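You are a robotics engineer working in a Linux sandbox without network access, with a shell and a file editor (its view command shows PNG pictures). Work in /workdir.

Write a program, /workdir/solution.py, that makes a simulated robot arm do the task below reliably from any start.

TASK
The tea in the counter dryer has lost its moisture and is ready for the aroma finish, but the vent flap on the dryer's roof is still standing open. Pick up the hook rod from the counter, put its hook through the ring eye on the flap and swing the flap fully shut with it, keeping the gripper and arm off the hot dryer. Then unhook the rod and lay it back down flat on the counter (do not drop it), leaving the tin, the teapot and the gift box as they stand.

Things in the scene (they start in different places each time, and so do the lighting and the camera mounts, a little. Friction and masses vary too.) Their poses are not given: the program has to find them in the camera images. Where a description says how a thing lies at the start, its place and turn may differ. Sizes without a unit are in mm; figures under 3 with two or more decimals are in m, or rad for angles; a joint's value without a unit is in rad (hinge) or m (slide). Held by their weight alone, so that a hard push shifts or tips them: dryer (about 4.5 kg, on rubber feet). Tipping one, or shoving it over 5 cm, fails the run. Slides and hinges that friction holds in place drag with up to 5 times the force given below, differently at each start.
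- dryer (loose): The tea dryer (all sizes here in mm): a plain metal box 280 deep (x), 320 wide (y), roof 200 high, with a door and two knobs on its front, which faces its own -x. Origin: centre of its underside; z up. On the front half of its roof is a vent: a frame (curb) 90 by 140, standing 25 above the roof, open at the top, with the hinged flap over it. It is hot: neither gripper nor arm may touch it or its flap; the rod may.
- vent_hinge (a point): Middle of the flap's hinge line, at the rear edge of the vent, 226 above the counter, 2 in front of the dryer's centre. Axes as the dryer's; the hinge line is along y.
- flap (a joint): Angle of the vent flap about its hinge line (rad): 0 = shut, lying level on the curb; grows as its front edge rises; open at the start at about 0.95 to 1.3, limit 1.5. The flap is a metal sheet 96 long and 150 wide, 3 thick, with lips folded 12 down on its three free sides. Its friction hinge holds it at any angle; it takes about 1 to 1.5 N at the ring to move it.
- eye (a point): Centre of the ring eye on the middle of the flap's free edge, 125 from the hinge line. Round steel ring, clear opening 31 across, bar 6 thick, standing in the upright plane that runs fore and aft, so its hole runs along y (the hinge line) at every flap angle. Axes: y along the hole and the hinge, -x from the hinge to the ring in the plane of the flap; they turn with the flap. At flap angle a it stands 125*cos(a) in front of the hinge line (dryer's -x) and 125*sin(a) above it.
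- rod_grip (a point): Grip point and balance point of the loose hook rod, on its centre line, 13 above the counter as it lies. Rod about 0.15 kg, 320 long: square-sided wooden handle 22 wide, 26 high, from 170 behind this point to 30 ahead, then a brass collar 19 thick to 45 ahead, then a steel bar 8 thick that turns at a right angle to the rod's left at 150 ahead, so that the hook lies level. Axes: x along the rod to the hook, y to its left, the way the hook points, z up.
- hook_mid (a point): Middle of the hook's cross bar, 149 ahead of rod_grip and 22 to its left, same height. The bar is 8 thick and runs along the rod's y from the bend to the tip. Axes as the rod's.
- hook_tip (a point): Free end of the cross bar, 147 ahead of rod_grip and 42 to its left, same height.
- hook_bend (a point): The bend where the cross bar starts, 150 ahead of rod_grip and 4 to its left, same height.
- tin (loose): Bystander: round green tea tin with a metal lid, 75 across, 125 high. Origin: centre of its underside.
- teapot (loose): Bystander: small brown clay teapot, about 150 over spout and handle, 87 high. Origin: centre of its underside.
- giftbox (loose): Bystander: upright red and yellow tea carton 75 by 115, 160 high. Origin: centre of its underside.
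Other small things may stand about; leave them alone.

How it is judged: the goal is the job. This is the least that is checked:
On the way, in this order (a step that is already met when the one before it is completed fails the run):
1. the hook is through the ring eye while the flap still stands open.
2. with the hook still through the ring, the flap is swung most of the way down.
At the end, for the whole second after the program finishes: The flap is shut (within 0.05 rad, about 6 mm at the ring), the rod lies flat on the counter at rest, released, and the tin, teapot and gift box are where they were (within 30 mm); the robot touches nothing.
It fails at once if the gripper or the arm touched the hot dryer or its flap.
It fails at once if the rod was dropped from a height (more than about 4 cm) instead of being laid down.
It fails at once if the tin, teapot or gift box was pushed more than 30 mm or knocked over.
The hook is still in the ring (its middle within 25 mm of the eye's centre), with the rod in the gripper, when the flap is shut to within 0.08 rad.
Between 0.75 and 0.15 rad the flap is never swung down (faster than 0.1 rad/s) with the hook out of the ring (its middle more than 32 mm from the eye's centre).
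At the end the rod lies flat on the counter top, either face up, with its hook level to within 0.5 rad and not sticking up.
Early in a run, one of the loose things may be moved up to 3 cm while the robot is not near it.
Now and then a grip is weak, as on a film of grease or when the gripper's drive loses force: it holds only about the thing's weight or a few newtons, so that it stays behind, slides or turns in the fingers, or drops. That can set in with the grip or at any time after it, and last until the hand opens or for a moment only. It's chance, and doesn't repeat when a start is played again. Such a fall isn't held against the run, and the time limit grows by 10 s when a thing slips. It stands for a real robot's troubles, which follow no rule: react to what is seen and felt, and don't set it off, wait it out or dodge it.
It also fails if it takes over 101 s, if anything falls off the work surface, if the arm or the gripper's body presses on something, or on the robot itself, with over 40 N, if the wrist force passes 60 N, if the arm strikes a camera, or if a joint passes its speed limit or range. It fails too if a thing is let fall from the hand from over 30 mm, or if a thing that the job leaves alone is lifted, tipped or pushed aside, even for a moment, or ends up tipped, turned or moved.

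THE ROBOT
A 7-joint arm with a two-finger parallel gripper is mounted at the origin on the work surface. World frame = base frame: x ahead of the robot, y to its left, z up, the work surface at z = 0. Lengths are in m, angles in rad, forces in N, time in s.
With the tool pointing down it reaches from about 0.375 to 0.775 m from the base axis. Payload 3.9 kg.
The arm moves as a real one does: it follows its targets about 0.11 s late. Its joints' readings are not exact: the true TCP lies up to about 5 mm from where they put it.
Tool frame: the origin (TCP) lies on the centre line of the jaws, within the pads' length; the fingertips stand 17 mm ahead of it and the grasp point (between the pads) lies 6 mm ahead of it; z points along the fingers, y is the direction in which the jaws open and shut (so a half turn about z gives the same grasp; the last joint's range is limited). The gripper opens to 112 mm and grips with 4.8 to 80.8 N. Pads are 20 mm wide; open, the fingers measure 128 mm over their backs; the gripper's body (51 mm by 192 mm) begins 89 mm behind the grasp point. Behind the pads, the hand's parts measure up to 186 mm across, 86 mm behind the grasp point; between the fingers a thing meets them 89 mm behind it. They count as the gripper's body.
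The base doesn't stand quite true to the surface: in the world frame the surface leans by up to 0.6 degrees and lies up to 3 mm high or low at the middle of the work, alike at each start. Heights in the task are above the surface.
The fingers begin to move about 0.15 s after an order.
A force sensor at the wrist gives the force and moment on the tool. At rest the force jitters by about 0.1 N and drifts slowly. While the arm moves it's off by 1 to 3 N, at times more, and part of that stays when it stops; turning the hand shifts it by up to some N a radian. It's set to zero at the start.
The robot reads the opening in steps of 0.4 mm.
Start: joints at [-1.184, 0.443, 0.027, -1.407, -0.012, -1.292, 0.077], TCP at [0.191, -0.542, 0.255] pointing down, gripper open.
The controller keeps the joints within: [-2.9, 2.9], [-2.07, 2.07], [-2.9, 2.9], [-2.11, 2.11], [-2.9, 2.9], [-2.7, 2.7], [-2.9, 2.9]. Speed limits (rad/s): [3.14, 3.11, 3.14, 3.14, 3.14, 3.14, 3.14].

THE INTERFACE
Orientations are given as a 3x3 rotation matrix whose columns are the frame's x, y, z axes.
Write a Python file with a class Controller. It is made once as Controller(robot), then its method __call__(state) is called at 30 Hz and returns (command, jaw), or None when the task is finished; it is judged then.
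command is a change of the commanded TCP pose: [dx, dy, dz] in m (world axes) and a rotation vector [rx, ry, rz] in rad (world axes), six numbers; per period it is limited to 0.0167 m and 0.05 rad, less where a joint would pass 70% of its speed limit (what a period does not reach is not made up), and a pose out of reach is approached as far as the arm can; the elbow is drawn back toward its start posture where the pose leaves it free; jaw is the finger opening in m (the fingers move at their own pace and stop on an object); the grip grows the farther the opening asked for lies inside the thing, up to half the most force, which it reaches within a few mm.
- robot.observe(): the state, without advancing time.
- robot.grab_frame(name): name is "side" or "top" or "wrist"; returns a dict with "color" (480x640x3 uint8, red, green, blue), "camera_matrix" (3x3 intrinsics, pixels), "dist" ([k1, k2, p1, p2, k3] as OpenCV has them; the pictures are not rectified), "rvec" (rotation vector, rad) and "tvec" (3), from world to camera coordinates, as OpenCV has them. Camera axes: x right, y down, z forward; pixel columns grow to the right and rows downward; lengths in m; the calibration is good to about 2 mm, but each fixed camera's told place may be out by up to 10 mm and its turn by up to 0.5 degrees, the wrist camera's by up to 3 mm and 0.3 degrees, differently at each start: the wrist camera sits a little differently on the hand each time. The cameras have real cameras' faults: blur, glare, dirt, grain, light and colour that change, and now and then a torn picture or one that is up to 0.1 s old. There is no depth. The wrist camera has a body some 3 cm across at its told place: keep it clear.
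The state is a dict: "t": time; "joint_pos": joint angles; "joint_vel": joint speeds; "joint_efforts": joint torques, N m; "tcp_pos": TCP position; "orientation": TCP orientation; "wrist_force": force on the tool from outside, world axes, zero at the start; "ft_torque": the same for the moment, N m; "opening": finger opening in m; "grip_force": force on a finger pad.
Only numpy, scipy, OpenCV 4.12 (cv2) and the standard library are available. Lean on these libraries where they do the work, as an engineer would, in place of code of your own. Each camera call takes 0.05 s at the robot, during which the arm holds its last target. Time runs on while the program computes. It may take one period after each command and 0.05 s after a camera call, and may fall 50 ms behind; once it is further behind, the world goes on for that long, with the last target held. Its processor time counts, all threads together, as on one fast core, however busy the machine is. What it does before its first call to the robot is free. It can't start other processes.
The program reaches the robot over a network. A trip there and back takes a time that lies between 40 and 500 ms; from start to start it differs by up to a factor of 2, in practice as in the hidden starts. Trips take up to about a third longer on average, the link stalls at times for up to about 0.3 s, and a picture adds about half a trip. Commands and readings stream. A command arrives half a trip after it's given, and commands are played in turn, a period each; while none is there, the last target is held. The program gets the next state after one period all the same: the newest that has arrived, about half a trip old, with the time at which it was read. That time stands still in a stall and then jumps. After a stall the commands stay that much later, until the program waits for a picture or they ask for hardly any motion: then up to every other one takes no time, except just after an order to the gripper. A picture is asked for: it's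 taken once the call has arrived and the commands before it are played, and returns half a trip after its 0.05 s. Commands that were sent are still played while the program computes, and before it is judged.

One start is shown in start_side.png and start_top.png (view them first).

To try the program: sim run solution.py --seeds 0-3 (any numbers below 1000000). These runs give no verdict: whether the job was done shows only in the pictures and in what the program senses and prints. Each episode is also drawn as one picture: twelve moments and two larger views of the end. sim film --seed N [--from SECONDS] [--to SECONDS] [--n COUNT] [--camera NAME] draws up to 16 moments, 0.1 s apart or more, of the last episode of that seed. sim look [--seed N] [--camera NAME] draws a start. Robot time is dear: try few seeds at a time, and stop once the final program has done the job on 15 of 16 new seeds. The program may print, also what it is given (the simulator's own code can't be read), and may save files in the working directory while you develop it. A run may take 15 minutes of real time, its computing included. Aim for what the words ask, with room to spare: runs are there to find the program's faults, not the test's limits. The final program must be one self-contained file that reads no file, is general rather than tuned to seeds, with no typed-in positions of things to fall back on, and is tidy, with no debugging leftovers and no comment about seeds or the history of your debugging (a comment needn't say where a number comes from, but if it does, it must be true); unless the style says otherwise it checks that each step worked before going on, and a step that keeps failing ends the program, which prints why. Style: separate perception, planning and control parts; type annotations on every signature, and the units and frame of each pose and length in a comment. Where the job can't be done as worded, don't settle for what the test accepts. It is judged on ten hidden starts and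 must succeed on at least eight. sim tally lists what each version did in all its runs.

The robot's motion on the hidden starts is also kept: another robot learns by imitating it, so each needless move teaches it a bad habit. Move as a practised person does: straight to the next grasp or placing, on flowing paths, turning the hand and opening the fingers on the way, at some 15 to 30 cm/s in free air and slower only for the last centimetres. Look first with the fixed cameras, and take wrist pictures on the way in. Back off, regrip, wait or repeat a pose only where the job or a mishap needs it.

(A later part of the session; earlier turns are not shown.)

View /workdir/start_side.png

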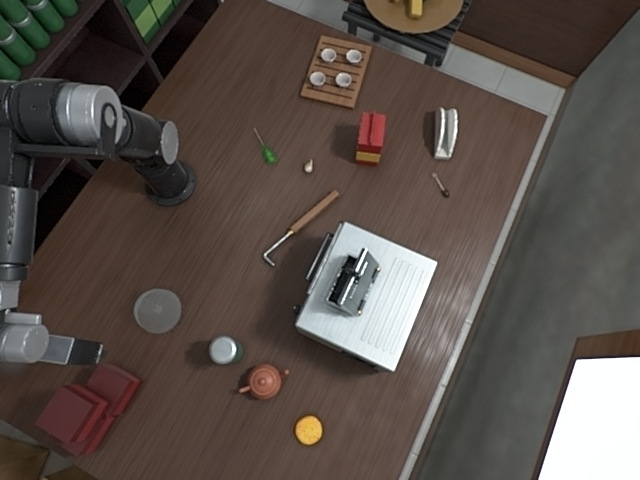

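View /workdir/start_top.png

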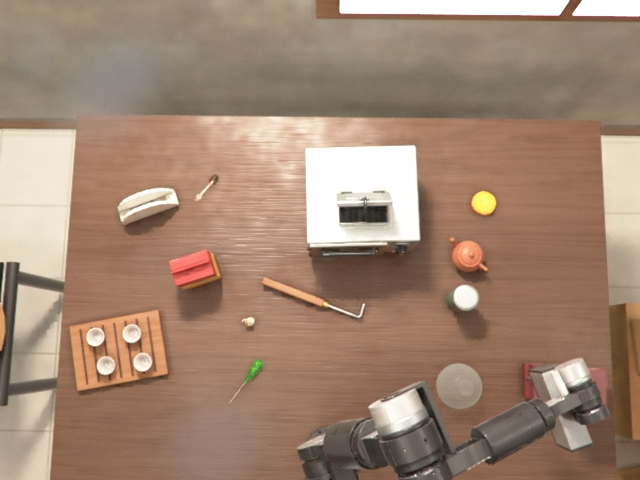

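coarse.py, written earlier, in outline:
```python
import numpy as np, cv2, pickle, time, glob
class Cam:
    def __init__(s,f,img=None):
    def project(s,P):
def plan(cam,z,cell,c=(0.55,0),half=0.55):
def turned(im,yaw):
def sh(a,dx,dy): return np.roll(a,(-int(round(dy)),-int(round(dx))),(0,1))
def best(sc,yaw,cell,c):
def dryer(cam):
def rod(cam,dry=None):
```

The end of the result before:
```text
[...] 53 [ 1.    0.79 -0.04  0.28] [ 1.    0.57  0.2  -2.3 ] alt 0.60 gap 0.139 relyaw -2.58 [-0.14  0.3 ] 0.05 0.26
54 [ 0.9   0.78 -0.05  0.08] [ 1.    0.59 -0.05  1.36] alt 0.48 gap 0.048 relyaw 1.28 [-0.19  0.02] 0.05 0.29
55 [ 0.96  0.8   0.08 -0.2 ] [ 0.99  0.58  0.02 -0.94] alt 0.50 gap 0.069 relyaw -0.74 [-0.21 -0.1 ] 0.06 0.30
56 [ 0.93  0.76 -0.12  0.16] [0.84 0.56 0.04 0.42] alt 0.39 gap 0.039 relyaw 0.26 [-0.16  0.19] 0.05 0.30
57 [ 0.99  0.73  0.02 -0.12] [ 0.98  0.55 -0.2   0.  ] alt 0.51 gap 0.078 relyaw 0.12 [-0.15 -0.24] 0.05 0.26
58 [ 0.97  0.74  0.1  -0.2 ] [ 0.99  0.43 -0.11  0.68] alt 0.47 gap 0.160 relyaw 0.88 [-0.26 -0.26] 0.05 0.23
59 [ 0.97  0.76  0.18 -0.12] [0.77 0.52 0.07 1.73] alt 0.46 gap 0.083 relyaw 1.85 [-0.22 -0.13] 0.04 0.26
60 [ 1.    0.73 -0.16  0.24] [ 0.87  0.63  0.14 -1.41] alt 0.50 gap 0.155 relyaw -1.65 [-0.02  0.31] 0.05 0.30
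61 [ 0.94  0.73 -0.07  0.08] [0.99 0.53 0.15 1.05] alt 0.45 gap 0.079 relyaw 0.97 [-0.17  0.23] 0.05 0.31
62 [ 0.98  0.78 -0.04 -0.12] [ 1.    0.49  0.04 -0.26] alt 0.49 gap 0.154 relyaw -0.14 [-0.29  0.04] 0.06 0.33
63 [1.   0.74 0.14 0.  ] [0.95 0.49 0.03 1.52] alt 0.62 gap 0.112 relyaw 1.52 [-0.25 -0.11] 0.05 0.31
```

```bash
cd /workdir; cat > exp1.py <<'E'
import numpy as np, pickle, cv2, os
from scipy.spatial.transform import Rotation as Ro
def ori(yaw,pitch=0,roll=0):
    return Ro.from_euler('ZYX',[yaw,pitch,roll]).as_matrix()@np.diag([1.,-1,-1])
class Controller:
    def __init__(s, robot):
        s.r=robot; s.st=robot.observe(); s.p=s.st['tcp_pos'].copy(); s.R=s.st['orientation'].copy(); s.jaw=.112
        s.log=[];s.pics=[];s.g=s.run()
    def __call__(s,st):
        s.st=st;s.log.append((dict(st),s.p.copy(),s.R.copy()))
        o=next(s.g,None)
        if o is None: pickle.dump((s.log,s.pics),open(s.name,'wb'))
        return o
    def move(s,p,R,v=.25,w=.9):
        p=np.array(p,float);d=p-s.p;r=Ro.from_matrix(R@s.R.T).as_rotvec()
        n=int(30*1.5*max(np.linalg.norm(d)/v,np.linalg.norm(r)/w,.2));u=np.linspace(0,1,n+1);u=3*u*u-2*u**3
        for k in np.diff(u):
            s.p=s.p+d*k;s.R=Ro.from_rotvec(r*k).as_matrix()@s.R
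            yield np.r_[d*k,r*k],s.jaw
    def wait(s,n):
        for _ in range(n): yield np.zeros(6),s.jaw
    def pic(s,*names):
        for n in names:
            t=s.r.observe()['t'];f=s.r.grab_frame(n);st=s.r.observe();s.pics.append((n,f,st));print(n,'%.2f %.2f'%(t,st['t']),(st['tcp_pos']-s.p).round(4),st['joint_pos'].round(2),st['wrist_force'].round(1))
    name='data/exp1.pk'
    def run(s):
        s.pic('top','side')
        for p,R in [((.48,-.3,.38),ori(-.6,0,.4)),((.48,-.12,.25),ori(-1.6,0,.3)),((.45,0,.2),ori(-1.6,0,.1)),((.46,0,.33),ori(-.04,-.2,0)),((.55,-.07,.46),ori(-.04,-.15,0)),((.55,-.07,.45),ori(-.04,.4,0))]:
            yield from s.move(p,R);yield from s.wait(8);s.pic('wrist')
        s.pic('side')
E
sim run exp1.py --seeds 24 --film; python3 -c "
import pickle,cv2,numpy as np
log,pics=pickle.load(open('data/exp1.pk','rb'))
a=[f['color'][...,::-1] for n,f,s in pics if n=='wrist']
cv2.imwrite('m.png',np.vstack([np.hstack(a[:3]),np.hstack(a[3:6])]))"; ls pics
```

View /workdir/m.png

```text
seed 24: ran (16.22 s)
  peaks (forces smoothed over 0.04 s; joint_speed as a share of its limit): {'wrist_N': 1.44, 'joint_speed': 0.44}
  printed:
    top 0.00 0.28 [ 0.  0. -0.] [-1.18  0.44  0.03 -1.41 -0.01 -1.29  0.08] [-0. -0. -0.]
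    side 0.28 0.66 [-0. -0.  0.] [-1.18  0.44  0.03 -1.41 -0.01 -1.29  0.08] [-0.   0.2 -0.1]
    wrist 3.31 3.72 [0.0006 0.0004 0.0008] [-0.91  0.37  0.29 -1.21  0.3  -1.59 -0.04] [-0.5 -1.1 -0.8]
    wrist 5.67 6.08 [-0.0006 -0.0002 -0.0001] [-0.29  0.09  0.1  -1.93  0.05 -0.83  1.38] [-0.4  0.2 -0.6]
    wrist 7.15 7.70 [-0.0009 -0.0011  0.    ] [-0.01  0.16  0.12 -1.96 -0.05 -0.92  1.73] [-0.2  0.3  0.2]
    wrist 10.54 11.01 [ 0.     -0.0003  0.0004] [ 0.09  0.03  0.02 -1.77 -0.03 -1.15  0.15] [ 0.6 -1.3 -0.2]
    wrist 12.28 12.74 [-0.0003  0.0006  0.0015] [-0.08  0.26  0.03 -1.14 -0.   -1.59 -0.01] [ 0.5 -1.9 -0.5]
    wrist 13.87 14.43 [ 0.0006 -0.002  -0.0016] [-0.11  0.74  0.22 -0.45 -0.14 -2.36  0.04] [ 1.2 -1.1  0.2]
    side 14.43 14.79 [ 0.0001 -0.0008  0.0004] [-0.11  0.73  0.22 -0.45 -0.14 -2.36  0.04] [ 0.8 -1.4  0. ]
seed 24 drawn, picture: /workdir/pics/film_4_24.png
1 run
film_4_24.png
look_1.png
look_2.png
look_3.png
look_4.png
look_53.png
```

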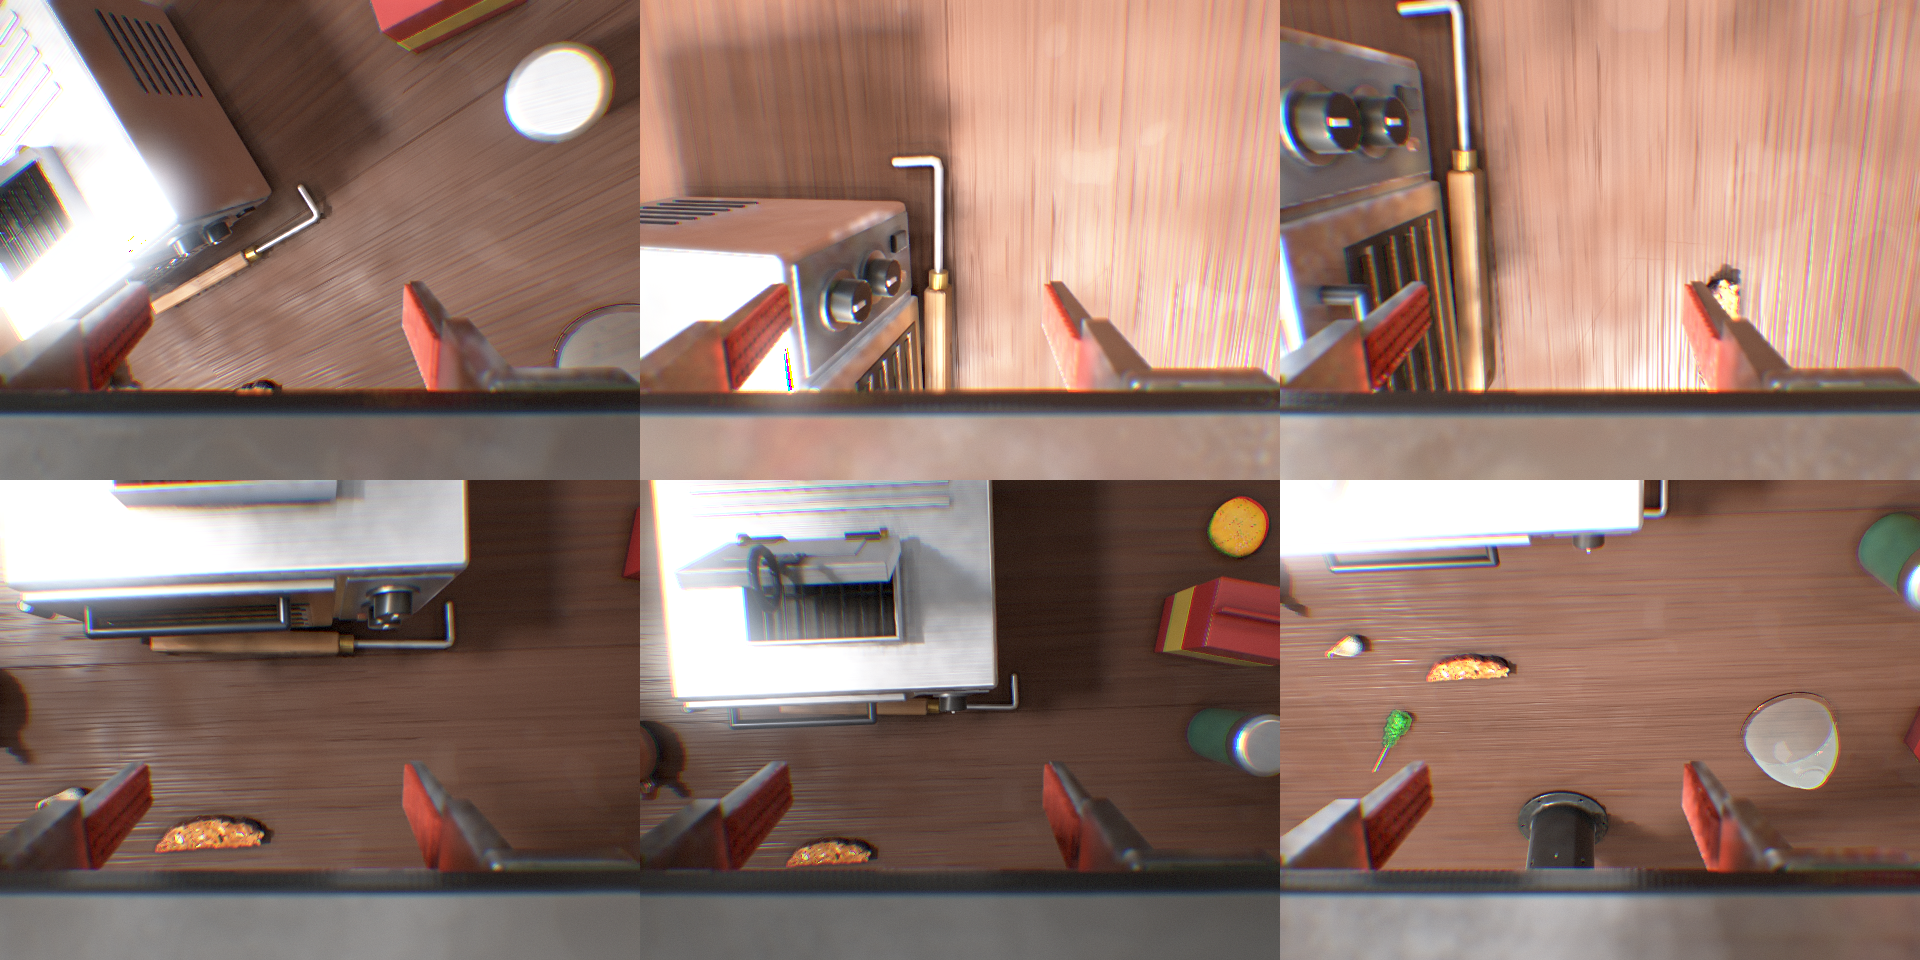

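```bash
cd /workdir; cat > kin.py <<'E'
import pickle,numpy as np,cv2
from scipy.spatial.transform import Rotation as Ro
from scipy.optimize import least_squares
log,pics=pickle.load(open('data/exp1.pk','rb'))
Q=np.array([l[0]['joint_pos'] for l in log])[::4];P=np.array([l[0]['tcp_pos'] for l in log])[::4];Rr=np.array([l[0]['orientation'] for l in log])[::4]
import itertools
ax=np.array([[0,0,1],[0,1,0],[0,0,1],[0,-1,0],[0,0,1],[0,-1,0],[0,0,1]],float)
def fk(ax):
    R=np.tile(np.eye(3),(len(Q),1,1));Rs=[R]
    for i in range(7): R=R@Ro.from_rotvec(Q[:,i:i+1]*ax[i]).as_matrix();Rs.append(R)
    return Rs
for sg in itertools.product((1,-1),repeat=3):
    a=ax.copy();a[[2,4,6]]*=np.array(sg)[:,None];Rs=fk(a);E=Rs[-1].transpose(0,2,1)@Rr
    if E.std(0).max()<.01:
        print(sg,E.std(0).max(),E.mean(0).round(3))
        A=np.concatenate([Rs[0][:,:,2:],Rs[2][:,:,2:],Rs[3][:,:,:1],Rs[4][:,:,::2],Rs[6][:,:,::2]],2).reshape(-1,7)
        x,res,_,sv=np.linalg.lstsq(A,P.ravel(),rcond=None);print(x.round(4),np.abs(A@x-P.ravel()).max())
for n,f,s in pics:
    if n=='wrist':
        R=cv2.Rodrigues(np.array(f['rvec']))[0];c=-R.T@np.ravel(f['tvec']);print((s['orientation'].T@(c-s['tcp_pos'])).round(4),Ro.from_matrix(s['orientation'].T@R.T).as_euler('ZYX',degrees=True).round(2))
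print(pics[0][1].keys())
E
python3 kin.py; sim film --seed 24 --from 5.5 --to 13 --n 4
```

View /workdir/pics/film_4_24.png

```text
(1, 1, 1) 2.8081379851033353e-16 [[-1. -0.  0.]
 [ 0. -1. -0.]
 [ 0.  0.  1.]]
[ 0.1718  0.4547  0.0306 -0.0212  0.3793  0.0069  0.2368] 0.04253293295523135
[ 0.0804  0.0156 -0.1734] [ 89.9   -0.09 -15.19]
[ 0.08    0.0165 -0.1736] [ 90.03  -0.   -15.22]
[ 0.0792  0.0168 -0.1743] [ 89.96  -0.12 -15.2 ]
[ 0.0803  0.017  -0.1735] [ 9.005e+01 -1.000e-02 -1.519e+01]
[ 0.0796  0.0165 -0.1751] [ 9.002e+01  1.000e-02 -1.505e+01]
[ 0.08    0.0175 -0.174 ] [ 9.008e+01 -3.000e-02 -1.514e+01]
dict_keys(['color', 'camera_matrix', 'dist', 'rvec', 'tvec'])
picture: /workdir/pics/part_0_24.png
```

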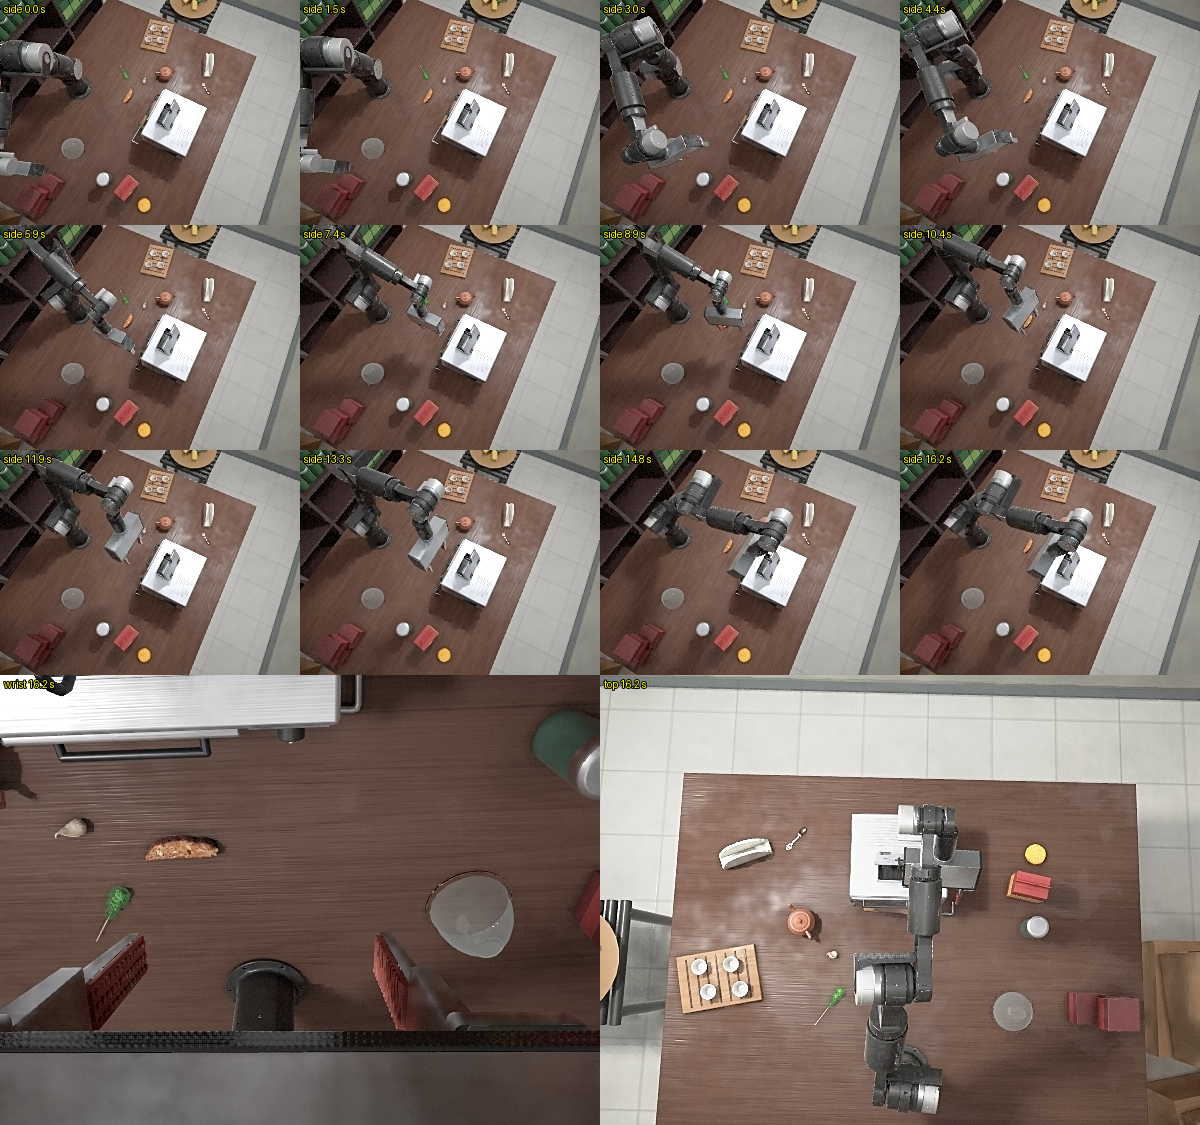

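```bash
cd /workdir; cat >> kin.py <<'E'
Rs=fk(ax)
cols=[(0,0),(0,1),(0,2),(1,0),(1,1),(2,0),(2,2),(3,0),(3,1),(4,0),(4,2),(5,0),(5,1),(6,0),(6,2),(7,0),(7,1)]
A=np.stack([Rs[i][:,:,j] for i,j in cols],2).reshape(-1,len(cols))
x,res,_,sv=np.linalg.lstsq(A,P.ravel(),rcond=None);print(list(zip(cols,x.round(4).tolist())),np.abs(A@x-P.ravel()).max(),sv[-3:])
E
python3 kin.py | tail -1
python3 -c "
import pickle,cv2,numpy as np
log,pics=pickle.load(open('data/exp1.pk','rb'))
a=[f['color'][...,::-1] for n,f,s in pics if n=='wrist']
cv2.imwrite('m.png',cv2.resize(a[4][20:260,10:400],None,fx=4,fy=4,interpolation=cv2.INTER_CUBIC))"
```

View /workdir/m.png

```text
[((0, 0), -0.0), ((0, 1), -0.0), ((0, 2), 0.2766), ((1, 0), 0.0), ((1, 1), 0.0764), ((2, 0), 0.0), ((2, 2), 0.4656), ((3, 0), -0.0), ((3, 1), -0.0687), ((4, 0), -0.0), ((4, 2), 0.3869), ((5, 0), -0.0), ((5, 1), -0.0463), ((6, 0), -0.0), ((6, 2), 0.3344), ((7, 0), -0.0), ((7, 1), 0.0)] 9.992007221626409e-16 [0.32739772 0.20172847 0.14478126]
```

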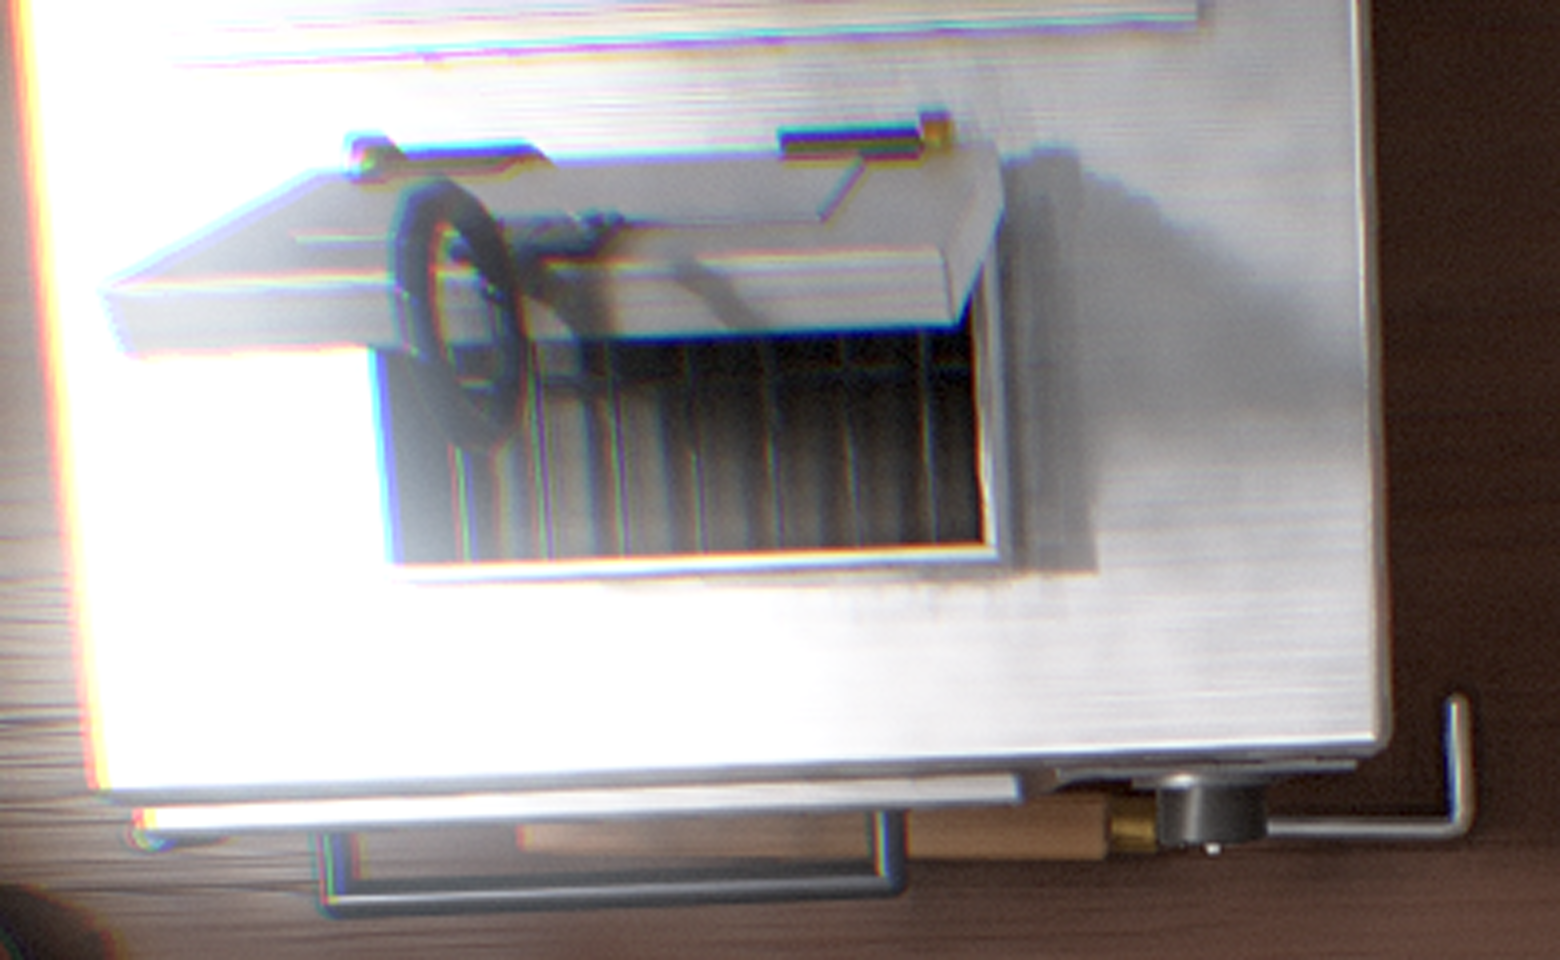

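```bash
cd /workdir; cat > tri.py <<'E'
import pickle,numpy as np,cv2
from coarse import Cam
from scipy.optimize import least_squares
log,pics=pickle.load(open('data/exp1.pk','rb'))
C=[Cam(f) for n,f,s in pics if n=='wrist']
z=lambda X,Y:(4,(X+.5)/4-.5+10,(Y+.5)/4-.5+20)
def tri(obs,zz=None):
    f=lambda p:np.concatenate([C[i].project(p)-[u,v] for i,u,v in obs]+([[1e4*(p[2]-zz)]] if zz is not None else []))
    r=least_squares(f,[.6,0,.1]);return r.x,np.abs(r.fun).max()
fr,_=tri([z(1388,748),(3,468,86),(5,362,48)]);fl,_=tri([z(100,795),(3,10,108)]);print(fr,fl,np.linalg.norm(fr-fl))
ey=(fl-fr);ey[2]=0;ey/=np.linalg.norm(ey);ex=np.cross(ey,[0,0,1]);o=(fl+fr)/2+.14*ex;o[2]=0;R=np.c_[ex,ey,[0,0,1]];print(o,ex)
for n,obs,zz in [('hl',[z(330,905),(3,88,154),(5,50,89)],None),('hr',[z(895,882),(3,287,146),(5,217,83)],None),
 ('knob1',[z(1213,848),(3,390,137),(1,215,304),(2,64,122),(5,310,70)],None),('knob2',[(1,252,278),(2,115,122)],None),
 ('door tr',[z(1018,800),(3,333,110)],None),('door br',[(1,277,297),(2,158,184)],None),
 ('vent l',[z(395,566)],.225),('vent r',[z(985,545)],.225),('curb r',[z(1000,560)],.225),
 ('collar',[(1,298,288),(2,185,171),(3,339,163)],None),('butt',[(3,151,163),z(522,838)],None),('bend',[(1,298,161),(2,178,7),(3,450,164),z(1462,830)],None),
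 ('liplow l',[z(125,358)],.31),('liplow r',[z(958,322)],.31),('ring',[z(462,312)],.34),('knuckle',[z(850,143)],.229),('knucklel',[z(780,143)],.229),('knuckler',[z(920,143)],.229)]:
    p,e=tri(obs,zz);print(n,(R.T@(p-o)).round(4),round(e,1))
E
python3 tri.py
```

```text
[ 0.58747265 -0.12292671  0.19521998] [0.58872617 0.19984351 0.18388994] 0.3229714475621891
[0.72809835 0.0379147  0.        ] [ 0.99999246 -0.00388358  0.        ]
hl [-0.1718  0.1164  0.1646] 0.1
hr [-0.1718 -0.0346  0.1673] 1.6
knob1 [-0.1653 -0.1193  0.154 ] 7.4
knob2 [-0.1618 -0.1212  0.0983] 0.8
door tr [-0.1501 -0.0689  0.1836] 0.6
door br [-0.1471 -0.0737  0.0186] 0.1
vent l [-0.09    0.0645  0.225 ] 0.0
vent r [-0.0901 -0.0689  0.225 ] 0.0
curb r [-0.0936 -0.0721  0.225 ] 0.0
collar [-0.1673 -0.0818  0.0105] 2.0
butt [-0.164   0.1158  0.0349] 0.1
bend [-0.1729 -0.2029  0.0088] 2.5
liplow l [-0.0589  0.0715  0.31  ] 0.0
liplow r [-0.0584 -0.0778  0.31  ] 0.0
ring [-0.0599 -0.0019  0.34  ] 0.0
knuckle [-0.0031 -0.0444  0.229 ] 0.0
knucklel [-0.0026 -0.0291  0.229 ] 0.0
knuckler [-0.0037 -0.0597  0.229 ] 0.0
```

```bash
cd /workdir; python3 -c "
import pickle,cv2,numpy as np
from coarse import *
log,pics=pickle.load(open('data/exp1.pk','rb'))
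c=Cam(pics[0][1]);print(dryer(c),rod(c)[0]);print(dryer(Cam(pics[1][1])),dryer(Cam(pics[-1][1])))
"; sim film --seed 24 --from 0 --to 6 --n 6 --camera top
```

```text
(0.9910944104194641, np.float64(0.71), np.float64(0.050000000000000044), np.float64(6.661338147750939e-16)) (0.9804650545120239, np.float64(0.521), np.float64(-1.285879139104721e-18), np.float64(-1.5707963267948966))
(0.9926019310951233, np.float64(0.72), np.float64(0.025000000000000046), np.float64(6.661338147750939e-16)) (0.7525570392608643, np.float64(0.72), np.float64(0.025000000000000046), np.float64(6.661338147750939e-16))
picture: /workdir/pics/part_1_24.png
```

View /workdir/pics/part_1_24.png

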